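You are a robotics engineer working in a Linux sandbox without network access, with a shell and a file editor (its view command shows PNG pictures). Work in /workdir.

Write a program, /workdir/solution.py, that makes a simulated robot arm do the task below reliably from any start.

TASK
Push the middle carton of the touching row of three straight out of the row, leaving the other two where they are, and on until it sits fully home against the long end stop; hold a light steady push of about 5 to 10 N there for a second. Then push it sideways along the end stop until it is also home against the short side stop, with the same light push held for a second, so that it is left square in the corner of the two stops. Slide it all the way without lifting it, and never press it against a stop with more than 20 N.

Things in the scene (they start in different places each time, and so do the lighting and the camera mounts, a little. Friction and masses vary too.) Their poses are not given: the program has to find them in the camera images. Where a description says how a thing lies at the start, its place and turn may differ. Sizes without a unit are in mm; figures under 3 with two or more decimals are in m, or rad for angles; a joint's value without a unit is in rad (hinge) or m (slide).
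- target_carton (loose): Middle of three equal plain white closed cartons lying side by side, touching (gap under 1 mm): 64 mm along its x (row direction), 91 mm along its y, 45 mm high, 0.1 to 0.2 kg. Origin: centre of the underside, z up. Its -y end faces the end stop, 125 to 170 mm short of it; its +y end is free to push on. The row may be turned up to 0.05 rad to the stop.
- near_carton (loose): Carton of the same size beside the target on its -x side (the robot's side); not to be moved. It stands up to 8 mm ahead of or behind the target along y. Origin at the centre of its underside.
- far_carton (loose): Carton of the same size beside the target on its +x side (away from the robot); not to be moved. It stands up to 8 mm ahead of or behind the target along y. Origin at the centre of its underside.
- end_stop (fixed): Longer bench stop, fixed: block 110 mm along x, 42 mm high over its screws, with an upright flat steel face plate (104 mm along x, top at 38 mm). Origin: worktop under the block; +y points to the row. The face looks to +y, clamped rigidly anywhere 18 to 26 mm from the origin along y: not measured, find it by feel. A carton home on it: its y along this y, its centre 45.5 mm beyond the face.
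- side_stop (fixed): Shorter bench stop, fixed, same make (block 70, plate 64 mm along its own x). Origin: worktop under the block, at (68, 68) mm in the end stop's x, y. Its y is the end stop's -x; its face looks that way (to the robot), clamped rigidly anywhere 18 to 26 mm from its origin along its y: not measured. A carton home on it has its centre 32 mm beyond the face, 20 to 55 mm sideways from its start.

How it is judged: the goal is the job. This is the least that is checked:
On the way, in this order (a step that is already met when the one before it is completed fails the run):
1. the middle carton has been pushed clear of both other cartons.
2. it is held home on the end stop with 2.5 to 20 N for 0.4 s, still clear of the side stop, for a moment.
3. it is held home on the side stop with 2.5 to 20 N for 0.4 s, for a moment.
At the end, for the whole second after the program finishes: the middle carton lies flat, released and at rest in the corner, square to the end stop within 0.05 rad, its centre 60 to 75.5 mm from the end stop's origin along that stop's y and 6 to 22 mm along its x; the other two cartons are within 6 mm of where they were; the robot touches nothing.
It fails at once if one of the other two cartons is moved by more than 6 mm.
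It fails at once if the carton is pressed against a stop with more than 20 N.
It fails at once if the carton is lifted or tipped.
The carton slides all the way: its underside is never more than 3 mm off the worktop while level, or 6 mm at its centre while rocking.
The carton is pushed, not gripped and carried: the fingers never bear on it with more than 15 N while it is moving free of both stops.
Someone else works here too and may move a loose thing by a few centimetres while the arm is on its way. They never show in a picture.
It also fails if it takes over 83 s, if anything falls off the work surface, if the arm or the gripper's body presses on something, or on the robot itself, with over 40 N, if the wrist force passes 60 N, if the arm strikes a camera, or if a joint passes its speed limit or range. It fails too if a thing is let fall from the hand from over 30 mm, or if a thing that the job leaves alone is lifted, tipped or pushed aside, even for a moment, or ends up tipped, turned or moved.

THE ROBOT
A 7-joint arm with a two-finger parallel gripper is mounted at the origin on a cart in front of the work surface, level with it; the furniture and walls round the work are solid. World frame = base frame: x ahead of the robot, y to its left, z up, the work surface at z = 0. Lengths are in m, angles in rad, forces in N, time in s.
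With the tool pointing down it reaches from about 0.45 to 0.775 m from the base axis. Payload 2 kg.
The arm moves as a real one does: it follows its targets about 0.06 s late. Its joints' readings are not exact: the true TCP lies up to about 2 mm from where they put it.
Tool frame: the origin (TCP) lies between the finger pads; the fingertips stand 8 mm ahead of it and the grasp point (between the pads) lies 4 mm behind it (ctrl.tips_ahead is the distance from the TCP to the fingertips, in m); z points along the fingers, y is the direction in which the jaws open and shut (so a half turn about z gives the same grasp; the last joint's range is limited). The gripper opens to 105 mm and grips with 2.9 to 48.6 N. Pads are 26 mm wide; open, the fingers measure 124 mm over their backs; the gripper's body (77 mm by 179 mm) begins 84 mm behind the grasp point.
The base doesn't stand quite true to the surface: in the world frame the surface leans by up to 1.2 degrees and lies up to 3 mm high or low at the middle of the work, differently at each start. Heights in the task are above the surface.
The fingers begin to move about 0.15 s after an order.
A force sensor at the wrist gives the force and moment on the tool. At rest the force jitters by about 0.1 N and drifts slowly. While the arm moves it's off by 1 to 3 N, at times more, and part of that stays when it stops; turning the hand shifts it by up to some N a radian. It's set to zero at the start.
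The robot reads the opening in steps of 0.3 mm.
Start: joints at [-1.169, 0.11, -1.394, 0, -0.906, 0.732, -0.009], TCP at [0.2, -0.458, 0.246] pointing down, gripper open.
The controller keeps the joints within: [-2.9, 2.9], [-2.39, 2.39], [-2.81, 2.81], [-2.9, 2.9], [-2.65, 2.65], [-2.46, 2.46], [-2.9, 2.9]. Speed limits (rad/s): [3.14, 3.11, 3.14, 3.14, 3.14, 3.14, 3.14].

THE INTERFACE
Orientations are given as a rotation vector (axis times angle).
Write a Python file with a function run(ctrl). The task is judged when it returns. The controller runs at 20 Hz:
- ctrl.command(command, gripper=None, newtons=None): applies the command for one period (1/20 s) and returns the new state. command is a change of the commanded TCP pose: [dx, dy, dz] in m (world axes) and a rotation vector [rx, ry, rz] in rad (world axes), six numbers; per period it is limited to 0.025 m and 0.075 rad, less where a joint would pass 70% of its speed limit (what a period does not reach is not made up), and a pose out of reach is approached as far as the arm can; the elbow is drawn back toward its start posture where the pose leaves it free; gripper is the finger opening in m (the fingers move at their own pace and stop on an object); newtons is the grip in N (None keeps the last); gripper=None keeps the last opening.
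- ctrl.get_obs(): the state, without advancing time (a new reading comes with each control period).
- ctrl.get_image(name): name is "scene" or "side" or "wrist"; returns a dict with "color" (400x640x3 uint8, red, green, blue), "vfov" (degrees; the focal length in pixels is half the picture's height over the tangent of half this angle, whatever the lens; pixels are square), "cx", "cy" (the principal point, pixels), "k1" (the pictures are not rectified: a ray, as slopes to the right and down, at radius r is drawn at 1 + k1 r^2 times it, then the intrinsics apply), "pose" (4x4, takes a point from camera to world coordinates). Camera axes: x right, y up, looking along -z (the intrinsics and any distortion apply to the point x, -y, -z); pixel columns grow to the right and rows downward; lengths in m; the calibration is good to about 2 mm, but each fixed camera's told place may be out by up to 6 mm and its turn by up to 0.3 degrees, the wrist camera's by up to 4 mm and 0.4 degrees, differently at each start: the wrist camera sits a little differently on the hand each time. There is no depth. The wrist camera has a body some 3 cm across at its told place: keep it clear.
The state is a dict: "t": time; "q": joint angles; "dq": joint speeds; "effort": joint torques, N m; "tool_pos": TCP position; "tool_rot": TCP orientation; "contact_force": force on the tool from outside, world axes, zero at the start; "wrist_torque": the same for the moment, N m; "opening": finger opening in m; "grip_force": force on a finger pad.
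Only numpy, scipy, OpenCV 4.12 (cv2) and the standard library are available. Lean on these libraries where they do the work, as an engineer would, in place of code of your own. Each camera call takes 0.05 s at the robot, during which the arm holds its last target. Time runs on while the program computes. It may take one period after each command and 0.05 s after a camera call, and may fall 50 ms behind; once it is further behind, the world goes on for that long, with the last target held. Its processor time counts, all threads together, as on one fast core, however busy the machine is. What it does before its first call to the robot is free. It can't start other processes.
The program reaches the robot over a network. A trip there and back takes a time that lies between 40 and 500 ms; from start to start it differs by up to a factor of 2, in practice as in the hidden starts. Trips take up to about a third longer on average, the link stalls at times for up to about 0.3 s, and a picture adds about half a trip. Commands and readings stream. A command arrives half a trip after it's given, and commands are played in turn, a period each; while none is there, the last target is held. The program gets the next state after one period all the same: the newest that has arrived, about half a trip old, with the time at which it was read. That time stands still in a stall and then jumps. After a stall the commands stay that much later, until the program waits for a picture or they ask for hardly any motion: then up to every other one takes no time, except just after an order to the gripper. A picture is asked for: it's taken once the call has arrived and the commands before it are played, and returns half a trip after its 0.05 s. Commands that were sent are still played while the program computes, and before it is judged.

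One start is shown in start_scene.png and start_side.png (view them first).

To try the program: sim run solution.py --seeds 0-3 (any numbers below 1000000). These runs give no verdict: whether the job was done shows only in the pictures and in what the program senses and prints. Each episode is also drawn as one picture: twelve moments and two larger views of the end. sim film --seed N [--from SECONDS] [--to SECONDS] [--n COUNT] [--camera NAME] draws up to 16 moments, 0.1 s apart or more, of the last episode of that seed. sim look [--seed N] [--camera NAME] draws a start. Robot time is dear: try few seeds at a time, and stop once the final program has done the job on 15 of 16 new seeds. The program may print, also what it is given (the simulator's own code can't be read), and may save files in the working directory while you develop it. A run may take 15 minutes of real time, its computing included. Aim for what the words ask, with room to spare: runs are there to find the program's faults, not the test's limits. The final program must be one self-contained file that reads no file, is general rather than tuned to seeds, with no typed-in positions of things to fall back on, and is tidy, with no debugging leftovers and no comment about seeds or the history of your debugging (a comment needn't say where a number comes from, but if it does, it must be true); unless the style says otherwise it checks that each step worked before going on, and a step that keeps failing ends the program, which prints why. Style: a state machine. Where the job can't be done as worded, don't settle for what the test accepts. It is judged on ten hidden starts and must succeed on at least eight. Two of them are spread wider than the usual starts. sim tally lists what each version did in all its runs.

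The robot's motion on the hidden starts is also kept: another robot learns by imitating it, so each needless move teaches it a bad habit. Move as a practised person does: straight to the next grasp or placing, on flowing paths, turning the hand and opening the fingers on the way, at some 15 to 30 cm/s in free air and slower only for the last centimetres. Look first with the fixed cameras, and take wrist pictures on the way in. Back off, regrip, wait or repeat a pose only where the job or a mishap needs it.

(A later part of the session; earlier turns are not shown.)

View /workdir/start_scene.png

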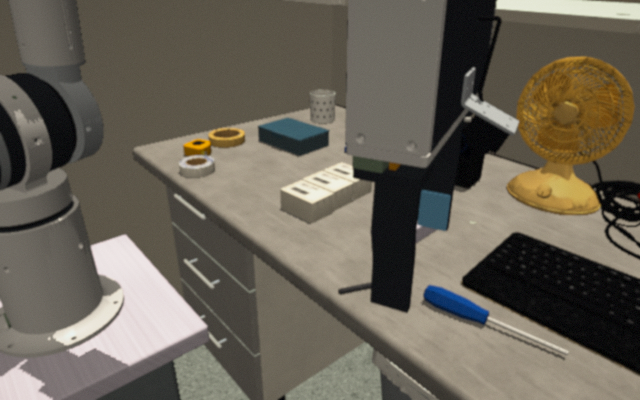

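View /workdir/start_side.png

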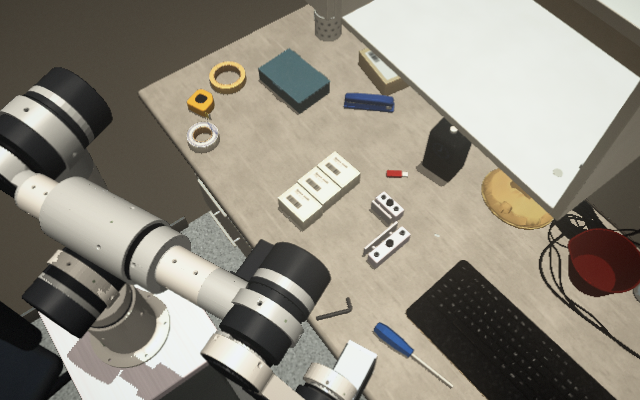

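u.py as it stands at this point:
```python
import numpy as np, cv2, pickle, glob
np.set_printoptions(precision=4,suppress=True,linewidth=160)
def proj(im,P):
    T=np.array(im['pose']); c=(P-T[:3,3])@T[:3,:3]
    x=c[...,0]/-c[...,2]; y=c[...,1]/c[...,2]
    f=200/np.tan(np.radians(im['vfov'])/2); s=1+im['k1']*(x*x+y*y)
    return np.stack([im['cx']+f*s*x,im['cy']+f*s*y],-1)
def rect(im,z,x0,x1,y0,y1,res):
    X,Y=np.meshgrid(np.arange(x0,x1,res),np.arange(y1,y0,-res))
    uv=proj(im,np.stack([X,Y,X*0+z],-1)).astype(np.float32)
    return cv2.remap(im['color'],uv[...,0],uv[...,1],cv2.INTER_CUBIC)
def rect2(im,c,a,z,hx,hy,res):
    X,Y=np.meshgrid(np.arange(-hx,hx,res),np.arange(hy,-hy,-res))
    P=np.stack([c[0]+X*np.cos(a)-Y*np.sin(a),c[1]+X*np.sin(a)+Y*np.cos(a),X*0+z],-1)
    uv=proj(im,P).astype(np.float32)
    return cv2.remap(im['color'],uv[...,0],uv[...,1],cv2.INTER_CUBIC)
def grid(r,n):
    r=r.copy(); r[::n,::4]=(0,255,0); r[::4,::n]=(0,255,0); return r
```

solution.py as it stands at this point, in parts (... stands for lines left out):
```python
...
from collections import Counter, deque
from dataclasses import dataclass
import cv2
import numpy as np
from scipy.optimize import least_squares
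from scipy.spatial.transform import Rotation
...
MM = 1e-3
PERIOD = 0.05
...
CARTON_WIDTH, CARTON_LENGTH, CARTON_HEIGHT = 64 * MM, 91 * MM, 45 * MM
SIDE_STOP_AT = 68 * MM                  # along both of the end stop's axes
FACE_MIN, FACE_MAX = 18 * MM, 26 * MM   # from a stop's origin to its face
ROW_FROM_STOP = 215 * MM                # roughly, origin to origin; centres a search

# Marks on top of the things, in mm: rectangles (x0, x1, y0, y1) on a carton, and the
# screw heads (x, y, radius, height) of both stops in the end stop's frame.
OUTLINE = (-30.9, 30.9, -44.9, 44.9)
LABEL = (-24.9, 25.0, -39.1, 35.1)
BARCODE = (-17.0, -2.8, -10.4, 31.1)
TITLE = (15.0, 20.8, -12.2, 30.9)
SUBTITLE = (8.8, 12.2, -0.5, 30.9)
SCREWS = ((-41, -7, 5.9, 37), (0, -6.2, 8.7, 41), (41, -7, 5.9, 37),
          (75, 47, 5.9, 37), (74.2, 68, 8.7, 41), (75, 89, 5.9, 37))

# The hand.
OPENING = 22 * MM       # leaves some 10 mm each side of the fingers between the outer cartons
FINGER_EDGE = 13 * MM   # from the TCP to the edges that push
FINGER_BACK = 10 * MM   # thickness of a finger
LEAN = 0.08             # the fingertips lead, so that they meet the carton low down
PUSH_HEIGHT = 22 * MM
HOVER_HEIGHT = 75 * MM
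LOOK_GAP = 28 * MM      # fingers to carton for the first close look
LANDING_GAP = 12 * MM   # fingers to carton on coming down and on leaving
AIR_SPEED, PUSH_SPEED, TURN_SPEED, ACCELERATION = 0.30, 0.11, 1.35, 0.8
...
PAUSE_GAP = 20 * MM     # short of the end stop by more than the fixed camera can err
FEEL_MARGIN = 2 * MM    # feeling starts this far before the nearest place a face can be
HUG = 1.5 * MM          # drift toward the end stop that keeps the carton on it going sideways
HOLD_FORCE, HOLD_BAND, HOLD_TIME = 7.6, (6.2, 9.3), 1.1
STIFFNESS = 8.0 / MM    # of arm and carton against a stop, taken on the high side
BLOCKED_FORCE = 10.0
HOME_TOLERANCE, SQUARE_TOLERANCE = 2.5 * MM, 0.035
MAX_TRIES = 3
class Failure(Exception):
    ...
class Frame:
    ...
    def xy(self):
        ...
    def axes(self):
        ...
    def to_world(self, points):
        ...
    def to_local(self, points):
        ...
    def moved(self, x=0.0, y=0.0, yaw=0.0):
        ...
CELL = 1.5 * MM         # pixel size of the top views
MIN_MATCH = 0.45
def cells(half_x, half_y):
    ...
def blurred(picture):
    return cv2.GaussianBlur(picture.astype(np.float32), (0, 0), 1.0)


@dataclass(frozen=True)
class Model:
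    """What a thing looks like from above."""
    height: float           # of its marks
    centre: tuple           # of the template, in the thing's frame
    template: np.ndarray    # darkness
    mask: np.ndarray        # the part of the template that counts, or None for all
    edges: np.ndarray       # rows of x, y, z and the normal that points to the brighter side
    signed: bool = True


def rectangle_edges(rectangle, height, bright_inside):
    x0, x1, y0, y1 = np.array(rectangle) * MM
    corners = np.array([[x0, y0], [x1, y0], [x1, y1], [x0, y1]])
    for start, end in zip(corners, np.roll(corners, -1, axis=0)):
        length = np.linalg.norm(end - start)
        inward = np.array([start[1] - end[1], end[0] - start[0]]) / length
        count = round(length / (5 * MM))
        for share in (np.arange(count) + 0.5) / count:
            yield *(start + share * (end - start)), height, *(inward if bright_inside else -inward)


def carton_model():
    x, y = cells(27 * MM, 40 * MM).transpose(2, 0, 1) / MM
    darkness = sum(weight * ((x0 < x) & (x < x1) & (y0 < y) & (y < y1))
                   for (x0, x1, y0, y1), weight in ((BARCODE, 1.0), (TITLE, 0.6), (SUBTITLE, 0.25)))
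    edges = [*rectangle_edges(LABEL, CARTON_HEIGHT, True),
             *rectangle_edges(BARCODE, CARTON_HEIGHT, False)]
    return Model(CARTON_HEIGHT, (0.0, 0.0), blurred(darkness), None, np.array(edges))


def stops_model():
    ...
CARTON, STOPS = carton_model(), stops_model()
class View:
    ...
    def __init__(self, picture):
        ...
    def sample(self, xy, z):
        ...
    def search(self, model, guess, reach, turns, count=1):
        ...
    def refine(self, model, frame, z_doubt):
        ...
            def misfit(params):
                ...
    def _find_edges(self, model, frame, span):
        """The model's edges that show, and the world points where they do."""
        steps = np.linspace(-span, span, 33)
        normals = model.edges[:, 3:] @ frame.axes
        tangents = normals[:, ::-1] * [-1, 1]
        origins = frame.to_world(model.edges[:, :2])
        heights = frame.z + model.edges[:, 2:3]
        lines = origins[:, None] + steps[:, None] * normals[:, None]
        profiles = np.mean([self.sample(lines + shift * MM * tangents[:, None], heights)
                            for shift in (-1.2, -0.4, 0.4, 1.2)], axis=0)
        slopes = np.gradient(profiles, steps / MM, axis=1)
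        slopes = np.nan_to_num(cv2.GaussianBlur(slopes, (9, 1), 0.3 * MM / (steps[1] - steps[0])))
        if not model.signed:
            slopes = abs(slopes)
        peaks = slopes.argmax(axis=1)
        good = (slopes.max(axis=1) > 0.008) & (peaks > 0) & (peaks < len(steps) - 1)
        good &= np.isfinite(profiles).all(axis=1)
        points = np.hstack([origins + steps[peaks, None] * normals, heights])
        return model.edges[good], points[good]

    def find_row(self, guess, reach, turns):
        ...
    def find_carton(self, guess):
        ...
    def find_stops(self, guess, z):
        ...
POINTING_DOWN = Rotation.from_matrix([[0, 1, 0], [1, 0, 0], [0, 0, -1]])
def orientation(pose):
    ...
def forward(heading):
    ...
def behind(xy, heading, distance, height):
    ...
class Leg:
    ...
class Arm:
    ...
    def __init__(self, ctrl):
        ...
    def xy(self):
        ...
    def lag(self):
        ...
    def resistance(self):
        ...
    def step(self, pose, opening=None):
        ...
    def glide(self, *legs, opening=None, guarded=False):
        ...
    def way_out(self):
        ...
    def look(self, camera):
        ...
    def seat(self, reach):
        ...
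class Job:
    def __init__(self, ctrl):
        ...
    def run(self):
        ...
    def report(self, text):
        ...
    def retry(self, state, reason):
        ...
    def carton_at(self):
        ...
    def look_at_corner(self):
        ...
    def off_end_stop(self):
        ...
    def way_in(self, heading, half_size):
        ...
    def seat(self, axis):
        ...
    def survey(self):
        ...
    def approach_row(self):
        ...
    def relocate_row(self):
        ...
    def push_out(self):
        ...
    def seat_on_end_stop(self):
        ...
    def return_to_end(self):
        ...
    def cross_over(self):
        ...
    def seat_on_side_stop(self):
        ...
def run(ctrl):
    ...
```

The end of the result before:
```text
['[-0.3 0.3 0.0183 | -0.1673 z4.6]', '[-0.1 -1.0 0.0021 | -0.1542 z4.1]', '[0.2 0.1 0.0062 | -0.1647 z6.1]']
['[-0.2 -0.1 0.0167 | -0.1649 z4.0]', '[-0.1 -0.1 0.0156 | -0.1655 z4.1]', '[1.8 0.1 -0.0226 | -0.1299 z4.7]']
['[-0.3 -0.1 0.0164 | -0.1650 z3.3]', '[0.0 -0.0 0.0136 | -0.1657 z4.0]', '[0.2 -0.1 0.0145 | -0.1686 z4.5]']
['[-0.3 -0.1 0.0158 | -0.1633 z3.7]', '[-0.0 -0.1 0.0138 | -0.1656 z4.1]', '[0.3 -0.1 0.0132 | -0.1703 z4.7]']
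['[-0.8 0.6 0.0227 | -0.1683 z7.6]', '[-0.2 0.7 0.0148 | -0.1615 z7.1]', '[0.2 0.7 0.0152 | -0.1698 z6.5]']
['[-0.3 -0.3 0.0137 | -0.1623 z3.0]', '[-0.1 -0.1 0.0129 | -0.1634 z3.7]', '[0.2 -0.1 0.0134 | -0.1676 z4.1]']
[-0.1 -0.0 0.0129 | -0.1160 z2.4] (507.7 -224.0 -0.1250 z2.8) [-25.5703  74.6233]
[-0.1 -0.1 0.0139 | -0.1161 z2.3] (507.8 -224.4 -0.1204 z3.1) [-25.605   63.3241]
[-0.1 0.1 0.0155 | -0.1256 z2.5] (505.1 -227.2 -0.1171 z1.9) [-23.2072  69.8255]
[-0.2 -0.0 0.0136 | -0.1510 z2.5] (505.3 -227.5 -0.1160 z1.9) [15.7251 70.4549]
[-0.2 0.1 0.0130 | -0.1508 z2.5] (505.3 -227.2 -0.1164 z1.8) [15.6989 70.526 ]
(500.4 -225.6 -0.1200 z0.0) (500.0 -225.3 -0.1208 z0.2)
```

```bash
cd /workdir; python3 - <<'E'
s=open('solution.py').read()
s=s.replace("""OUTLINE = (-30.9, 30.9, -44.9, 44.9)
""","")
s=s.replace("""SCREWS = (""","""LABEL_TURN = 0.014      # the label sits a little askew on the carton
SCREWS = (""")
s=s.replace("""        if not model.signed:
            slopes = abs(slopes)
""","").replace("""    signed: bool = True
""","")
s=s.replace("""    edges = [*rectangle_edges(LABEL, CARTON_HEIGHT, True),
             *rectangle_edges(BARCODE, CARTON_HEIGHT, False)]
""","""    edges = [*rectangle_edges(LABEL, bright_inside=True), *rectangle_edges(BARCODE, bright_inside=False)]
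""")
s=s.replace("""def rectangle_edges(rectangle, height, bright_inside):
    x0, x1, y0, y1 = np.array(rectangle) * MM
    corners = np.array([[x0, y0], [x1, y0], [x1, y1], [x0, y1]])
""","""def rectangle_edges(rectangle, bright_inside):
    \"\"\"Edge points round a rectangle of a carton's label.\"\"\"
    x0, x1, y0, y1 = np.array(rectangle) * MM
    corners = Frame(0.0, 0.0, LABEL_TURN).to_world([[x0, y0], [x1, y0], [x1, y1], [x0, y1]])
""").replace("(end - start)), height, *(","(end - start)), CARTON_HEIGHT, *(")
open('solution.py','w').write(s)
E
cat > mkdev.sh <<'E'
cp solution.py dev.py
cat >> dev.py <<'F'

_run = run
class _Rec:
    def __init__(s, c): s.c=c; s.L=[]; s.I=[]
    def get_obs(s): return s.c.get_obs()
    def command(s, d, gripper=None):
        o=s.c.command(d, gripper=gripper); s.L.append((np.array(d),o)); return o
    def get_image(s, n):
        im=s.c.get_image(n); s.I.append((n,im,s.c.get_obs(),len(s.L))); return im
def run(ctrl):
    import pickle, os, traceback
    r=_Rec(ctrl); job=Job(r)
    try: job.run()
    except Failure as e: job.report(f"gave up: {e}")
    except Exception: traceback.print_exc()
    name='d/r_%.4f.pkl'%r.I[0][1]['vfov']
    print(name,'lag',job.arm.lags and job.arm.lag,'edge %.1f'%(job.finger_edge*1e3),job.stops)
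    pickle.dump((r.L,r.I),open(name,'wb'))
F
E
sh mkdev.sh; sim run dev.py --seeds 0-3
```

```text
seed 0: ran (30.29 s, 0.2 s of it while the program computed)
  peaks (forces smoothed over 0.04 s; joint_speed as a share of its limit): {'wrist_N': 10.88, 'joint_speed': 0.52}
  printed:
      4.3 s  row found 7 mm from its first sighting
     15.5 s  held 7.0 N on the end stop, centre at 63.3 mm
     27.5 s  held 7.8 N on the side stop, centre at 17.8 mm
     28.9 s  done: centre at (16.8, 64.9) mm, +0.004 rad from square
    d/r_38.8000.pkl lag 7 edge 11.1 Frame(x=np.float64(0.5052351824916921), y=np.float64(-0.22737385395609505), yaw=np.float64(-0.11644956927988255), z=np.float64(0.0018250252249756838))
seed 1: ran (23.71 s, 0.19 s of it while the program computed)
  peaks (forces smoothed over 0.04 s; joint_speed as a share of its limit): {'wrist_N': 9.06, 'joint_speed': 0.52}
  printed:
      4.0 s  row found 7 mm from its first sighting
     11.4 s  held 6.9 N on the end stop, centre at 69.9 mm
     21.2 s  held 6.6 N on the side stop, centre at 16.3 mm
     22.4 s  done: centre at (15.9, 71.8) mm, +0.005 rad from square
    d/r_38.8000.pkl lag 6 edge 11.4 Frame(x=np.float64(0.5548780574844597), y=np.float64(-0.20584951630311218), yaw=np.float64(0.10851794486260553), z=np.float64(-0.00033517659970726433))
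seed 2: ran (26.82 s, 0.17 s of it while the program computed)
  peaks (forces smoothed over 0.04 s; joint_speed as a share of its limit): {'wrist_N': 10.12, 'joint_speed': 0.51}
  printed:
      4.5 s  row found 6 mm from its first sighting
     13.9 s  held 6.3 N on the end stop, centre at 65.6 mm
     24.1 s  held 7.1 N on the side stop, centre at 14.7 mm
     25.4 s  done: centre at (13.5, 66.8) mm, +0.002 rad from square
    d/r_38.8000.pkl lag 7 edge 10.5 Frame(x=np.float64(0.5240635632559848), y=np.float64(-0.1745621106846006), yaw=np.float64(-0.10538725464133654), z=np.float64(-0.0026174299093933346))
seed 3: ran (41.98 s, 0.42 s of it while the program computed)
  peaks (forces smoothed over 0.04 s; joint_speed as a share of its limit): {'wrist_N': 23.84, 'joint_speed': 0.51}
  printed:
      0.3 s  no stops in sight; trying again
      5.0 s  row found 5 mm from its first sighting
     15.2 s  held 6.8 N on the end stop, centre at 62.5 mm
     22.9 s  held 6.8 N on the side stop, centre at 11.1 mm
     24.1 s  the carton has left the end stop; trying again
     32.7 s  held 7.8 N on the end stop, centre at 63.4 mm
     39.3 s  held 6.4 N on the side stop, centre at 10.1 mm
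     40.5 s  done: centre at (9.7, 64.8) mm, -0.001 rad from square
    d/r_38.8000.pkl lag 7 edge 12.4 Frame(x=np.float64(0.582769981196012), y=np.float64(-0.17277106486429358), yaw=np.float64(0.01650402539822064), z=np.float64(0.0006396836864947722))
seed 0 drawn, picture: /workdir/pics/film_7_0.png
seed 1 drawn, picture: /workdir/pics/film_7_1.png
seed 2 drawn, picture: /workdir/pics/film_7_2.png
seed 3 drawn, picture: /workdir/pics/film_7_3.png
4 run
```

View /workdir/pics/film_7_3.png

```bash
cd /workdir; ls d; sed -i "s/name='d\/r_%.4f.pkl'%r.I\[0\]\[1\]\['vfov'\]/name='d\/r_%.5f.pkl'%r.I[0][1]['pose'][0][3]/" mkdev.sh; cat > t4.py <<'E'
from u import *
import sys
from solution import *
L,I=pickle.load(open(sys.argv[1],'rb')); t0,t1,st=float(sys.argv[2]),float(sys.argv[3]),int(sys.argv[4])
C=np.cumsum([l[0][:3] for l in L],0)+I[0][2]['tool_pos']
print([(n,round(o['t'],2),k) for n,_,o,k in I])
for i,(d,o) in enumerate(L):
    if t0<o['t']<t1 and i%st==0: print(i,'%.2f'%o['t'],(C[i]*1e3).round(2),(o['tool_pos']*1e3).round(2),o['contact_force'].round(1),(Rotation.from_rotvec(o['tool_rot'])*POINTING_DOWN.inv()).as_euler('xyz')[2].round(3))
A=[i[1]['color'][...,::-1] for i in I]; A+=[A[0]*0]*(len(A)%2)
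cv2.imwrite('m1.png',np.vstack([np.hstack(A[i:i+2]) for i in range(0,len(A),2)]))
E
python3 t4.py d/r_38.8000.pkl 5 24 2
```

View /workdir/m1.png

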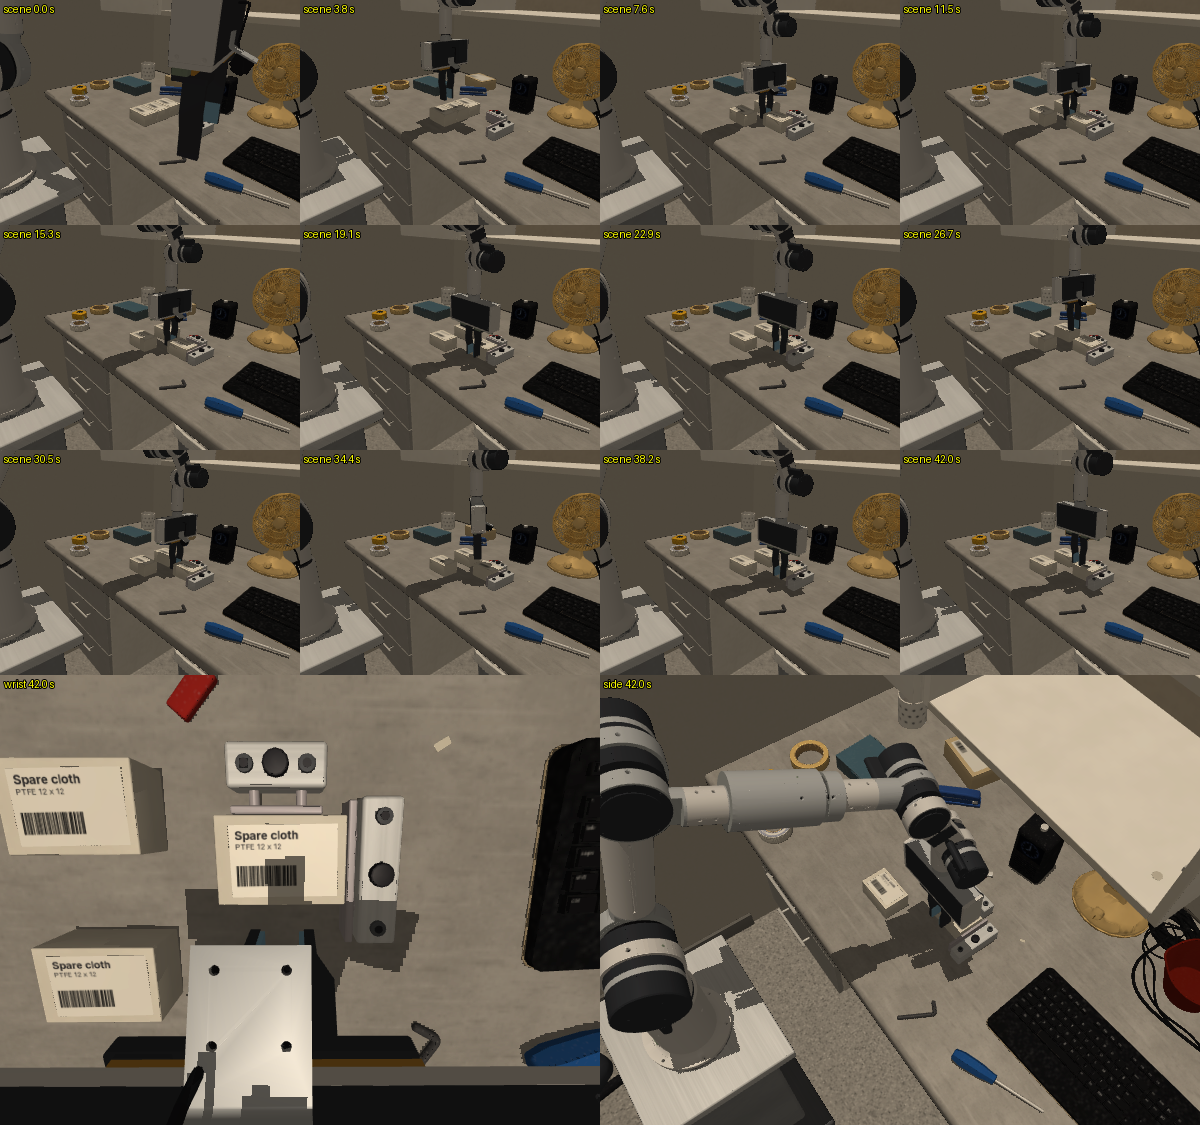

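```text
p0_1799219198082.pkl
p1.pkl
p2.pkl
r_38.8000.pkl
[('side', 0.26, 0), ('side', 0.82, 0), ('wrist', 5.02, 73), ('wrist', 7.67, 118), ('wrist', 18.02, 317), ('wrist', 24.12, 431), ('wrist', 26.37, 468), ('wrist', 27.44, 482), ('wrist', 35.46, 634), ('wrist', 40.52, 727)]
74 5.12 [559.33 108.44  72.27] [558.97 111.76  75.54] [ 0.3 -0.7 -0.3] 0.016
76 5.22 [559.73 102.17  62.66] [558.96 111.76  75.55] [ 0.2 -0.6 -0.4] 0.016
78 5.34 [559.83 100.48  48.88] [559.11 111.8   75.56] [ 0.  -0.6 -0.4] 0.016
80 5.42 [559.83 100.47  34.99] [561.19 110.81  74.54] [0.3 0.2 1.3] 0.022
82 5.53 [559.86  99.31  25.07] [562.21 104.46  64.21] [ 0.3 -0.6 -0. ] 0.022
84 5.63 [559.92  96.3   22.  ] [561.05 101.5   48.85] [ 0.8 -0.6  0.1] 0.021
86 5.71 [560.01  91.52  22.  ] [559.67 100.96  37.61] [-0.7  0.8  1.3] 0.022
88 5.83 [560.13  85.12  22.  ] [558.98  99.41  24.07] [ 0.3 -0.4 -1.2] 0.021
90 5.91 [560.28  77.29  22.  ] [558.76  97.01  21.18] [-0.8 -0.1 -1. ] 0.019
92 6.02 [560.46  68.25  22.  ] [559.31  91.82  20.34] [ 0.1 -0.6 -0.7] 0.019
94 6.14 [560.65  58.28  22.  ] [559.54  83.62  19.84] [ 0.2 -1.3 -0.6] 0.019
96 6.25 [560.85  47.66  22.  ] [560.18  76.27  20.88] [-0.3  0.8 -0.2] 0.019
98 6.35 [561.07  36.72  22.  ] [560.88  67.44  21.8 ] [ 0.1  1.2 -1.2] 0.019
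100 6.44 [561.28  25.77  22.  ] [561.36  57.99  22.31] [ 0.2 -0.3 -1.2] 0.019
102 6.55 [561.48  15.15  22.  ] [561.72  47.2   22.51] [-0.4  0.3 -1. ] 0.019
104 6.64 [561.67   5.15  22.  ] [561.98  37.21  22.6 ] [ 0.5  1.  -0.2] 0.019
106 6.72 [561.85  -3.91  22.  ] [562.2   28.05  22.65] [ 0.9  0.5 -1. ] 0.019
108 6.84 [562.   -11.78  22.  ] [562.    15.45  22.66] [ 0.2  0.2 -1.9] 0.019
110 6.93 [562.13 -18.22  22.  ] [562.03   5.86  22.67] [ 0.8 -0.5 -0.8] 0.019
112 7.03 [562.22 -23.05  22.  ] [562.08  -2.6   22.65] [ 1.3 -1.2 -0.9] 0.019
114 7.14 [562.28 -26.11  22.  ] [562.12 -11.96  22.62] [ 1.3 -0.2 -1.9] 0.019
116 7.23 [562.3  -27.32  22.  ] [562.14 -17.99  22.6 ] [ 1.  -0.8 -0.9] 0.019
118 7.71 [562.32 -27.65  22.  ] [562.1  -27.85  22.6 ] [ 0.3 -0.3 -0.5] 0.019
120 7.86 [562.42 -29.95  22.  ] [562.11 -27.85  22.6 ] [ 0.2 -0.3 -0.6] 0.019
122 7.95 [562.6  -33.68  22.  ] [562.1  -27.86  22.6 ] [ 0.2 -0.4 -0.6] 0.019
124 8.06 [562.78 -37.43  22.  ] [562.08 -28.26  22.6 ] [ 0.6 -0.  -0.5] 0.02
126 8.16 [562.89 -39.77  22.  ] [561.94 -31.02  22.6 ] [ 0.  -0.8 -0.7] 0.018
128 8.26 [562.9 -40.1  22. ] [561.78 -33.8   22.6 ] [-0.6  0.5 -0.4] 0.016
130 8.33 [562.91 -40.37  22.  ] [561.59 -36.75  22.6 ] [ 0.6 -0.4 -0.5] 0.014
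132 8.43 [562.91 -40.64  22.  ] [561.38 -39.96  22.6 ] [ 0.5 -0.9 -0.2] 0.012
134 8.53 [562.91 -40.91  22.  ] [561.3  -40.98  22.6 ] [ 0.3 -0.3 -0.8] 0.011
136 8.63 [562.91 -41.05  22.  ] [561.82 -40.99  22.99] [-0.  -0.1 -0.7] 0.011
138 8.75 [562.92 -41.3   22.  ] [562.71 -41.02  23.62] [-0.  -0.1 -0.5] 0.012
140 8.85 [562.92 -41.57  22.  ] [563.1  -41.02  23.34] [ 0.1 -0.2 -0.1] 0.012
142 8.93 [562.92 -41.84  22.  ] [563.1  -41.01  23.04] [ 0.3 -0.3 -0. ] 0.013
144 9.03 [562.92 -41.98  22.  ] [563.1  -41.51  22.86] [0.6 0.3 0.4] 0.012
146 9.15 [562.93 -42.18  22.  ] [563.08 -42.07  22.76] [0.4 0.1 0.4] 0.012
148 9.26 [562.93 -42.45  22.  ] [563.06 -42.37  22.7 ] [0.1 0.3 0.5] 0.012
150 9.33 [562.93 -42.72  22.  ] [563.05 -42.46  22.67] [0.2 0.1 0.5] 0.012
152 9.43 [562.93 -42.89  22.  ] [563.04 -42.55  22.64] [0.  0.3 0.5] 0.012
154 9.54 [562.94 -43.08  22.  ] [563.04 -42.79  22.63] [0.2 0.1 0.5] 0.012
156 9.65 [562.94 -43.35  22.  ] [563.03 -43.1   22.63] [0.2 0.1 0.4] 0.012
158 9.72 [562.94 -43.62  22.  ] [563.03 -43.28  22.63] [0.2 0.1 0.6] 0.012
160 9.84 [562.95 -43.79  22.  ] [563.03 -43.44  22.62] [0.2 0.1 0.5] 0.012
162 9.96 [562.95 -43.99  22.  ] [563.03 -43.74  22.62] [0.2 0.1 0.4] 0.012
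164 10.05 [562.95 -44.26  22.  ] [563.03 -44.01  22.63] [0.3 0.3 0.4] 0.012
166 10.16 [562.95 -44.5   22.  ] [563.02 -44.22  22.62] [0.3 0.2 0.4] 0.012
168 10.26 [562.96 -44.69  22.  ] [563.02 -44.38  22.62] [ 0.3 -0.1  0.6] 0.012
170 10.31 [562.96 -44.78  22.  ] [563.16 -44.52  22.61] [-0.2 -0.3  0.3] 0.012
172 10.44 [562.96 -44.91  22.  ] [563.19 -44.87  22.59] [-0.2  0.1  0.2] 0.012
174 10.55 [562.96 -45.16  22.  ] [563.17 -45.09  22.59] [0.1 0.2 0.5] 0.012
176 10.65 [562.96 -45.4   22.  ] [563.16 -45.18  22.58] [0.  0.3 0.3] 0.012
178 10.75 [562.97 -45.58  22.  ] [563.15 -45.24  22.57] [0.2 0.3 0.3] 0.012
180 10.85 [562.97 -45.79  22.  ] [563.13 -45.51  22.56] [0.4 0.3 0.3] 0.012
182 10.95 [562.97 -46.04  22.  ] [563.09 -45.77  22.53] [0.2 0.4 0.4] 0.012
184 11.06 [562.97 -46.28  22.  ] [563.23 -46.02  22.62] [-0.1 -0.  -0.1] 0.012
186 11.08 [562.98 -46.5   22.  ] [563.29 -46.08  22.65] [ 0.2 -0.  -0.8] 0.012
188 11.22 [562.98 -46.58  22.  ] [563.31 -46.41  22.65] [ 0.1 -0.  -0.3] 0.012
190 11.35 [562.98 -46.84  22.  ] [563.28 -46.71  22.64] [ 0.2 -0.  -0.5] 0.012
192 11.45 [562.98 -47.11  22.  ] [563.27 -46.93  22.65] [ 0.1  0.  -0.6] 0.012
194 11.55 [562.99 -47.35  22.  ] [563.02 -47.03  22.63] [ 0.4 -0.2 -0.2] 0.012
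196 11.61 [562.99 -47.45  22.  ] [563.   -47.12  22.62] [ 0.4  0.  -0.2] 0.012
198 11.76 [562.99 -47.5   22.  ] [562.94 -47.56  22.63] [ 0.3 -0.1 -0.4] 0.012
200 11.84 [562.99 -47.76  22.  ] [563.02 -47.78  22.62] [ 0.1  0.  -0.6] 0.012
202 11.96 [563.   -48.03  22.  ] [563.08 -47.87  22.61] [ 0.2  0.1 -0.4] 0.012
204 12.06 [563.   -48.27  22.  ] [563.08 -47.87  22.62] [ 0.1 -0.  -0.2] 0.012
206 12.16 [563.   -48.43  22.  ] [563.07 -47.87  22.61] [ 0.1  0.  -0.4] 0.012
208 12.25 [563.   -48.69  22.  ] [563.04 -48.35  22.62] [ 0.3 -0.1  0. ] 0.012
210 12.36 [563.01 -48.96  22.  ] [563.01 -48.81  22.62] [ 0.5 -0.1 -0.3] 0.012
212 12.46 [563.01 -49.21  22.  ] [562.99 -49.    22.62] [ 0.3 -0.2 -0.3] 0.012
214 12.55 [563.01 -49.37  22.  ] [562.97 -49.16  22.62] [ 0.2 -0.2 -0.3] 0.012
216 12.65 [563.01 -49.63  22.  ] [563.31 -49.41  22.88] [ 0.3 -0.4 -0.6] 0.012
218 12.75 [563.02 -49.91  22.  ] [563.35 -49.65  22.92] [ 0.2 -0.6 -0.6] 0.012
220 12.84 [563.02 -50.17  22.  ] [563.22 -49.78  22.63] [0.2 0.2 0.3] 0.012
222 12.96 [563.02 -50.28  22.  ] [563.17 -49.98  22.55] [0.4 0.3 0.5] 0.012
224 13.06 [563.02 -50.52  22.  ] [563.15 -50.27  22.55] [0.2 0.1 0.3] 0.012
226 13.15 [563.03 -50.79  22.  ] [563.12 -50.52  22.55] [0.4 0.2 0.3] 0.012
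228 13.22 [563.03 -51.07  22.  ] [563.12 -50.66  22.55] [0.2 0.2 0.4] 0.012
230 13.33 [563.03 -51.2   22.  ] [563.1  -50.86  22.55] [0.1 0.1 0.5] 0.012
232 13.46 [563.03 -51.44  22.  ] [563.07 -51.2   22.56] [0.5 0.2 0.3] 0.012
234 13.53 [563.04 -51.68  22.  ] [563.06 -51.34  22.55] [0.2 1.4 0.5] 0.012
236 13.66 [563.04 -51.78  22.  ] [563.04 -51.38  22.55] [0.2 2.2 0.9] 0.012
238 13.73 [563.04 -51.81  22.  ] [563.02 -51.4   22.55] [-0.   2.1  1.2] 0.012
240 13.85 [563.04 -52.07  22.  ] [563.02 -51.44  22.53] [0.1 3.1 1.8] 0.012
242 13.95 [563.04 -52.19  22.  ] [563.01 -51.48  22.53] [0.  4.  2.1] 0.012
244 14.06 [563.04 -52.19  22.  ] [563.   -51.51  22.53] [-0.4  4.6  2.4] 0.012
246 14.14 [563.04 -52.19  22.  ] [562.98 -51.57  22.53] [-0.4  6.2  2.7] 0.012
248 14.26 [563.04 -52.19  22.  ] [562.97 -51.59  22.53] [-0.5  6.5  2.8] 0.012
250 14.32 [563.04 -52.19  22.  ] [562.98 -51.58  22.53] [-0.4  6.4  2.8] 0.012
252 14.45 [563.04 -52.19  22.  ] [562.97 -51.59  22.52] [-0.5  6.5  2.7] 0.012
254 14.56 [563.04 -52.19  22.  ] [562.97 -51.59  22.53] [-0.3  6.5  2.5] 0.012
256 14.65 [563.04 -52.19  22.  ] [562.98 -51.59  22.53] [-0.4  6.4  2.7] 0.012
258 14.72 [563.04 -52.19  22.  ] [562.97 -51.58  22.53] [-0.4  6.6  2.8] 0.012
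260 14.85 [563.04 -52.19  22.  ] [562.98 -51.59  22.53] [-0.5  6.5  2.8] 0.012
262 14.93 [563.04 -52.19  22.  ] [562.97 -51.59  22.53] [-0.4  6.5  2.8] 0.012
264 14.93 [563.04 -52.19  22.  ] [562.97 -51.59  22.53] [-0.4  6.5  2.8] 0.012
266 15.14 [563.04 -52.19  22.  ] [562.98 -51.59  22.53] [-0.4  6.5  2.7] 0.012
268 15.25 [563.04 -52.19  22.  ] [562.97 -51.59  22.52] [-0.4  6.6  2.8] 0.012
270 15.33 [563.02 -50.23  22.  ] [562.97 -51.58  22.53] [-0.3  6.5  2.7] 0.012
272 15.44 [562.97 -45.62  22.  ] [562.97 -51.59  22.53] [-0.5  6.4  2.6] 0.012
274 15.54 [562.92 -41.39  22.73] [562.97 -51.59  22.53] [-0.3  6.4  2.8] 0.012
276 15.65 [562.9  -40.19  29.77] [563.   -51.49  22.53] [0.6 3.6 2.4] 0.009
278 15.73 [562.9  -40.19  42.31] [563.14 -49.85  22.51] [ 1.  -1.3 -0.2] 0.005
280 15.86 [562.69 -40.46  56.68] [562.5  -44.27  22.41] [-0.2 -0.5 -1.5] 0.007
282 15.94 [561.69 -41.72  68.64] [561.04 -42.19  26.51] [ 0.5 -0.8 -1.5] 0.009
284 16.03 [559.88 -43.98  74.67] [561.82 -41.72  37.48] [-0.6 -1.8 -1.9] 0.009
286 16.15 [557.34 -47.17  75.  ] [562.94 -41.91  56.36] [ 0.1 -0.6 -0.6] 0.019
288 16.21 [554.12 -51.2   75.  ] [563.34 -42.09  65.13] [ 1.5 -1.   0.7] 0.034
290 16.36 [550.33 -55.95  75.  ] [563.75 -42.04  79.07] [ 0.3 -1.2  0.5] 0.109
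292 16.46 [546.07 -61.28  75.  ] [561.68 -44.2   81.05] [-0.1 -0.7  0.1] 0.183
294 16.52 [541.48 -67.04  75.  ] [559.03 -46.73  80.41] [-0.4 -1.2 -0.8] 0.242
296 16.65 [536.68 -73.05  75.  ] [553.7  -52.58  79.9 ] [-0.7 -0.5  0.5] 0.371
298 16.76 [531.83 -79.13  75.  ] [548.84 -58.43  79.94] [ 1.1 -0.6 -0.2] 0.499
300 16.86 [527.05 -85.12  75.  ] [544.01 -64.27  79.96] [ 0.2  1.  -0.8] 0.627
302 16.96 [522.5  -90.82  75.  ] [539.09 -70.37  79.97] [0.  1.2 0.8] 0.76
304 17.02 [518.3  -96.08  75.  ] [536.26 -73.98  79.99] [-0.1  0.4  0.2] 0.838
306 17.15 [ 514.59 -100.73   75.  ] [530.07 -82.17  80.05] [-0.5  1.8 -1.5] 1.015
308 17.23 [ 511.47 -104.64   75.  ] [526.87 -86.62  80.1 ] [-0.2 -0.1 -1. ] 1.11
310 17.32 [ 509.02 -107.7    75.  ] [523.03 -92.22  80.19] [-0.6 -0.8 -1.1] 1.229
312 17.45 [ 507.34 -109.82   75.  ] [518.81 -98.43  80.29] [-1.4 -0.  -1.6] 1.359
314 17.54 [ 506.45 -110.93   75.  ] [ 515.75 -102.15   80.23] [-2.5 -0.1 -0.7] 1.439
316 17.64 [ 506.32 -111.09   75.  ] [ 513.25 -105.41   80.21] [-1.5  0.1 -0.1] 1.508
318 18.11 [ 504.91 -110.83   71.1 ] [ 507.54 -110.49   77.21] [-2.1 -0.1 -0.5] 1.585
320 18.22 [ 503.49 -110.56   60.54] [ 507.02 -110.97   76.75] [-1.2 -0.2 -0. ] 1.584
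322 18.32 [ 503.49 -110.56   46.45] [ 506.65 -111.24   76.14] [-1.   0.5  0.7] 1.583
324 18.43 [ 503.49 -110.56   32.95] [ 504.1  -110.83   71.17] [-2.6  0.8  1.4] 1.585
326 18.54 [ 503.77 -110.57   24.03] [ 503.65 -110.84   58.42] [-0.8  1.   0.6] 1.586
328 18.64 [ 506.07 -110.62   22.  ] [ 503.09 -110.71   42.16] [-2.   0.5 -0. ] 1.586
330 18.73 [ 510.44 -110.71   22.  ] [ 502.27 -110.52   30.24] [-1.3  0.9 -1.9] 1.586
332 18.82 [ 516.37 -110.84   22.  ] [ 501.93 -110.44   22.48] [-2.3  0.1 -0.6] 1.585
334 18.93 [ 523.19 -110.99   22.  ] [ 502.59 -110.63   19.85] [-2.   0.3 -0.3] 1.585
336 19.04 [ 530.09 -111.14   22.  ] [ 508.98 -112.21   20.48] [-1.7  0.7 -0.4] 1.583
338 19.12 [ 536.28 -111.27   22.  ] [ 515.26 -113.57   21.71] [-1.6 -0.2 -0.6] 1.581
340 19.23 [ 541.04 -111.38   22.  ] [ 523.   -113.33   22.04] [-2.5 -0.8 -0.2] 1.581
342 19.33 [ 543.81 -111.44   22.  ] [ 530.41 -112.5    22.16] [-2.4 -0.2 -0.2] 1.583
344 19.41 [ 544.39 -111.45   22.  ] [ 535.42 -111.97   22.25] [-2.  -0.5 -0. ] 1.584
346 19.53 [ 544.66 -111.44   22.  ] [ 541.7  -111.42   22.35] [-1.4  0.   0.1] 1.585
348 19.62 [ 544.93 -111.44   22.  ] [ 544.21 -111.23   22.41] [-2.   0.2 -0.1] 1.585
350 19.73 [ 545.2  -111.44   22.  ] [ 544.81 -111.13   22.46] [-1.9  0.1 -0.2] 1.585
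352 19.83 [ 545.35 -111.43   22.  ] [ 544.77 -111.09   22.46] [-1.6  0.1 -0.2] 1.585
354 19.94 [ 545.62 -111.43   22.  ] [ 545.08 -111.07   22.82] [-2.4  0.2 -0.2] 1.585
356 20.02 [ 545.84 -111.43   22.  ] [ 545.43 -111.09   22.91] [-2.1  0.5 -0.2] 1.585
358 20.14 [ 546.11 -111.42   22.  ] [ 545.57 -111.07   22.72] [-2.7  0.3  0.3] 1.585
360 20.21 [ 546.22 -111.42   22.  ] [ 545.71 -111.06   22.69] [-2.7  0.3  0.6] 1.585
362 20.33 [ 546.49 -111.42   22.  ] [ 545.91 -111.41   22.6 ] [-2.6  0.7  0.1] 1.586
364 20.41 [ 546.71 -111.41   22.  ] [ 546.12 -111.49   22.58] [-2.6  0.5  0.3] 1.586
366 20.53 [ 546.98 -111.41   22.  ] [ 546.33 -111.58   22.59] [-2.5  0.6  0.1] 1.586
368 20.64 [ 547.12 -111.41   22.  ] [ 546.57 -111.64   22.61] [-2.4  0.5 -0.1] 1.586
370 20.73 [ 547.38 -111.4    22.  ] [ 546.76 -111.68   22.6 ] [-2.7  0.4  0.2] 1.586
372 20.82 [ 547.58 -111.4    22.  ] [ 547.02 -111.69   22.61] [-2.5  0.4 -0. ] 1.586
374 20.94 [ 547.85 -111.4    22.  ] [ 547.25 -111.71   22.6 ] [-2.4  0.4  0.1] 1.586
376 21.01 [ 548.01 -111.39   22.  ] [ 547.28 -111.7    22.6 ] [-2.8  0.3  0.3] 1.586
378 21.09 [ 548.2  -111.39   22.  ] [ 547.32 -111.7    22.57] [-3.8  0.   1.1] 1.586
380 21.22 [ 548.27 -111.39   22.  ] [ 547.38 -111.7    22.55] [-5.   0.3  2.5] 1.586
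382 21.32 [ 548.38 -111.39   22.  ] [ 547.41 -111.71   22.54] [-6.1  0.2  3.5] 1.586
384 21.44 [ 548.45 -111.39   22.  ] [ 547.45 -111.7    22.52] [-7.5  0.   4.6] 1.586
386 21.53 [ 548.47 -111.39   22.  ] [ 547.46 -111.7    22.52] [-7.7 -0.   4.7] 1.586
388 21.62 [ 548.5  -111.39   22.  ] [ 547.47 -111.69   22.52] [-8.  -0.2  4.9] 1.586
390 21.73 [ 548.57 -111.39   22.  ] [ 547.47 -111.69   22.52] [-8.1 -0.1  5.3] 1.586
392 21.83 [ 548.63 -111.39   22.  ] [ 547.47 -111.69   22.52] [-8.3 -0.2  5.4] 1.586
394 21.93 [ 548.63 -111.39   22.  ] [ 547.48 -111.69   22.53] [-8.5 -0.1  5.3] 1.586
396 22.02 [ 548.63 -111.39   22.  ] [ 547.49 -111.7    22.54] [-8.7  0.1  4.6] 1.586
398 22.09 [ 548.63 -111.39   22.  ] [ 547.49 -111.7    22.55] [-8.9 -0.   4.5] 1.586
400 22.24 [ 548.63 -111.39   22.  ] [ 547.49 -111.69   22.55] [-8.8  0.   4.4] 1.586
402 22.30 [ 548.63 -111.39   22.  ] [ 547.49 -111.7    22.55] [-8.9 -0.   4.5] 1.586
404 22.41 [ 548.63 -111.39   22.  ] [ 547.49 -111.69   22.55] [-8.8  0.   4.6] 1.586
406 22.53 [ 548.63 -111.39   22.  ] [ 547.49 -111.69   22.55] [-8.7 -0.   4.4] 1.586
408 22.63 [ 548.63 -111.39   22.  ] [ 547.49 -111.7    22.55] [-8.8  0.1  4.6] 1.586
410 22.74 [ 548.63 -111.39   22.  ] [ 547.49 -111.7    22.55] [-8.6  0.   4.7] 1.586
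412 22.83 [ 548.63 -111.39   22.  ] [ 547.49 -111.7    22.55] [-8.7  0.1  4.5] 1.586
414 22.93 [ 548.12 -111.39   22.  ] [ 547.49 -111.7    22.55] [-8.7 -0.   4.5] 1.586
416 23.02 [ 544.52 -111.45   22.  ] [ 547.5  -111.69   22.55] [-8.9  0.1  4.5] 1.586
418 23.14 [ 539.69 -111.52   22.  ] [ 547.49 -111.7    22.55] [-8.8  0.1  4.6] 1.586
420 23.21 [ 536.78 -111.56   25.38] [ 547.49 -111.7    22.54] [-8.8  0.   4.6] 1.586
422 23.32 [ 536.63 -111.56   35.55] [ 547.29 -111.63   22.42] [-2.3 -0.4  0.5] 1.586
424 23.44 [ 536.63 -111.56   49.53] [ 543.63 -110.81   22.11] [-1.3  0.8 -0.8] 1.588
426 23.52 [ 536.63 -111.56   63.21] [ 539.61 -109.89   24.11] [-2.1  0.5 -1.1] 1.59
428 23.64 [ 536.63 -111.56   72.55] [ 536.28 -109.22   33.39] [-1.9  0.3 -0.6] 1.59
430 23.73 [ 536.63 -111.56   75.  ] [ 534.57 -109.49   44.6 ] [-1.7  0.4 -1. ] 1.589
```

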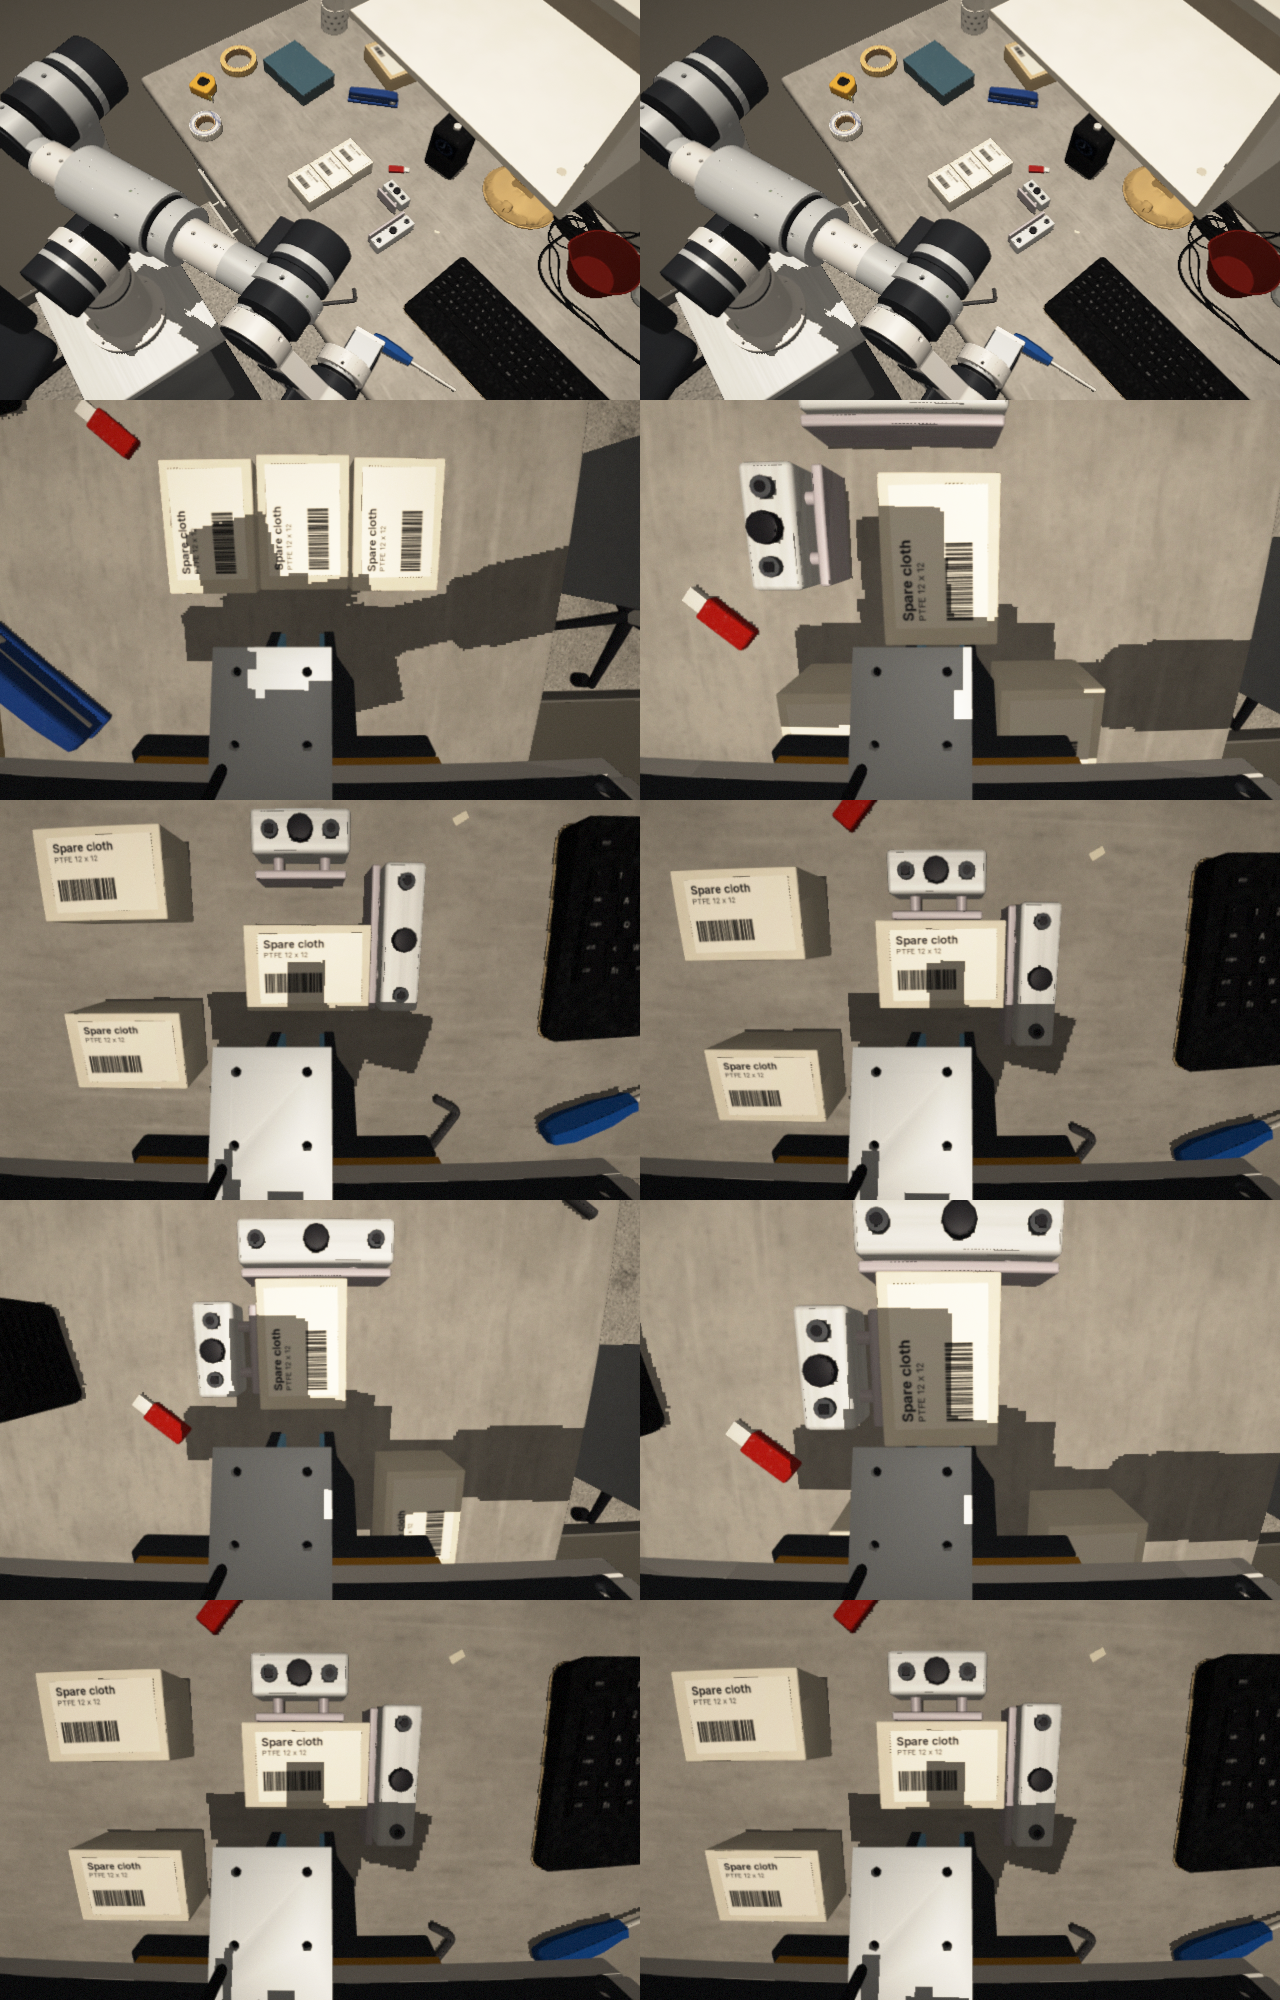

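```bash
cd /workdir; cat > t5.py <<'E'
from u import *
import sys
from solution import *
from dataclasses import replace
def f(F): return None if not F else '(%.1f %.1f %.4f z%.1f)'%(F.x*1e3,F.y*1e3,F.yaw,F.z*1e3)
def face(v,s,side,c):
    # plate top strip: bright ridge 5 mm wide
    d=np.arange(10,32,.1)*MM; along=np.arange(-24,24,2)*MM
    A,Dd=np.meshgrid(along,d,indexing='ij')
    P=np.dstack([68*MM-Dd,68*MM+A]) if side else np.dstack([A+20*MM,Dd])
    p=np.nanmedian(v.sample(s.to_world(P),s.z+38*MM),0); g=np.gradient(p)
    sc=np.nan_to_num(g[:-48]-g[48:]); sc[d[48:]<16*MM]=-9
    return d[48+sc.argmax()]*1e3
for fn in sys.argv[1:]:
    L,I=pickle.load(open(fn,'rb')); print(fn)
    v=View(I[0][1]); row=v.find_row(Frame(.58,0,0),(.25,.22),np.linspace(-.4,.4,5))
    st=v.search(STOPS,row[1].moved(y=-.215),(.1,.08),np.linspace(-.24,.24,9))[0]; print(f(st),f(v.refine(STOPS,st,.001))); st=v.refine(STOPS,st,.001) or st
    for n,im,o,k in I:
        if n!='wrist':continue
        Rm=Rotation.from_rotvec(o['tool_rot']).as_matrix(); v=View(im)
        c=v.find_carton(st.moved(-.005,.075)); s=c and v.find_stops(st,c.z)
        print('%.1f'%o['t'],(Rm.T@(v.eye-o['tool_pos'])*1e3).round(1),f(c),f(s),end=' ')
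        if s:
            x,y=s.to_local(c.xy)*1e3; fe,fs=face(v,s,0,c),face(v,s,1,c)
            print('at %.1f %.1f yaw %.3f faces %.1f %.1f gaps end %.1f side %.1f'%(x,y,c.yaw-s.yaw,fe,fs,y-45.5-fe,68-fs-32-x),end='')
        print()
E
python3 t5.py d/r_38.8000.pkl 2>&1 | grep -v -i warn
```

```text
d/r_38.8000.pkl
(581.5 -177.5 0.0000 z0.0) None
5.0 [ -84.   -10.6 -170.2] None None 
7.7 [ -83.8  -10.4 -170.2] (563.4 -86.7 0.0204 z0.1) (583.1 -172.7 0.0112 z3.0) at -18.7 86.2 yaw 0.009 faces 17.9 25.8 gaps end 22.8 side 28.9
18.0 [ -85.4   -9.6 -172. ] (560.8 -109.7 0.0142 z-0.3) (582.7 -172.7 0.0149 z1.0) at -20.9 63.3 yaw -0.001 faces 17.6 26.3 gaps end 0.2 side 30.6
24.1 [ -84.1  -10.1 -169.8] (591.4 -107.6 0.0158 z0.3) (582.8 -172.8 0.0170 z0.7) at 9.7 65.1 yaw -0.001 faces 17.6 25.7 gaps end 2.0 side 0.6
26.4 [ -85.7  -10.7 -170.4] (593.1 -107.9 0.0150 z0.7) (584.1 -172.8 0.0135 z0.9) at 9.9 64.9 yaw 0.001 faces 16.9 30.7 gaps end 2.5 side -4.6
27.4 [ -82.6  -10.4 -170.5] (592.8 -109.2 0.0208 z0.6) (584.0 -172.9 0.0134 z1.0) at 9.7 63.5 yaw 0.007 faces 16.6 30.3 gaps end 1.4 side -4.0
35.5 [ -85.4   -9.8 -172. ] (591.4 -109.3 0.0178 z0.1) (582.8 -172.8 0.0167 z0.7) at 9.6 63.4 yaw 0.001 faces 16.7 25.9 gaps end 1.2 side 0.5
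40.5 [ -84.1  -10.1 -169.9] (591.4 -107.8 0.0159 z0.2) (582.8 -172.8 0.0165 z0.7) at 9.7 64.8 yaw -0.001 faces 17.1 26.0 gaps end 2.2 side 0.3
```

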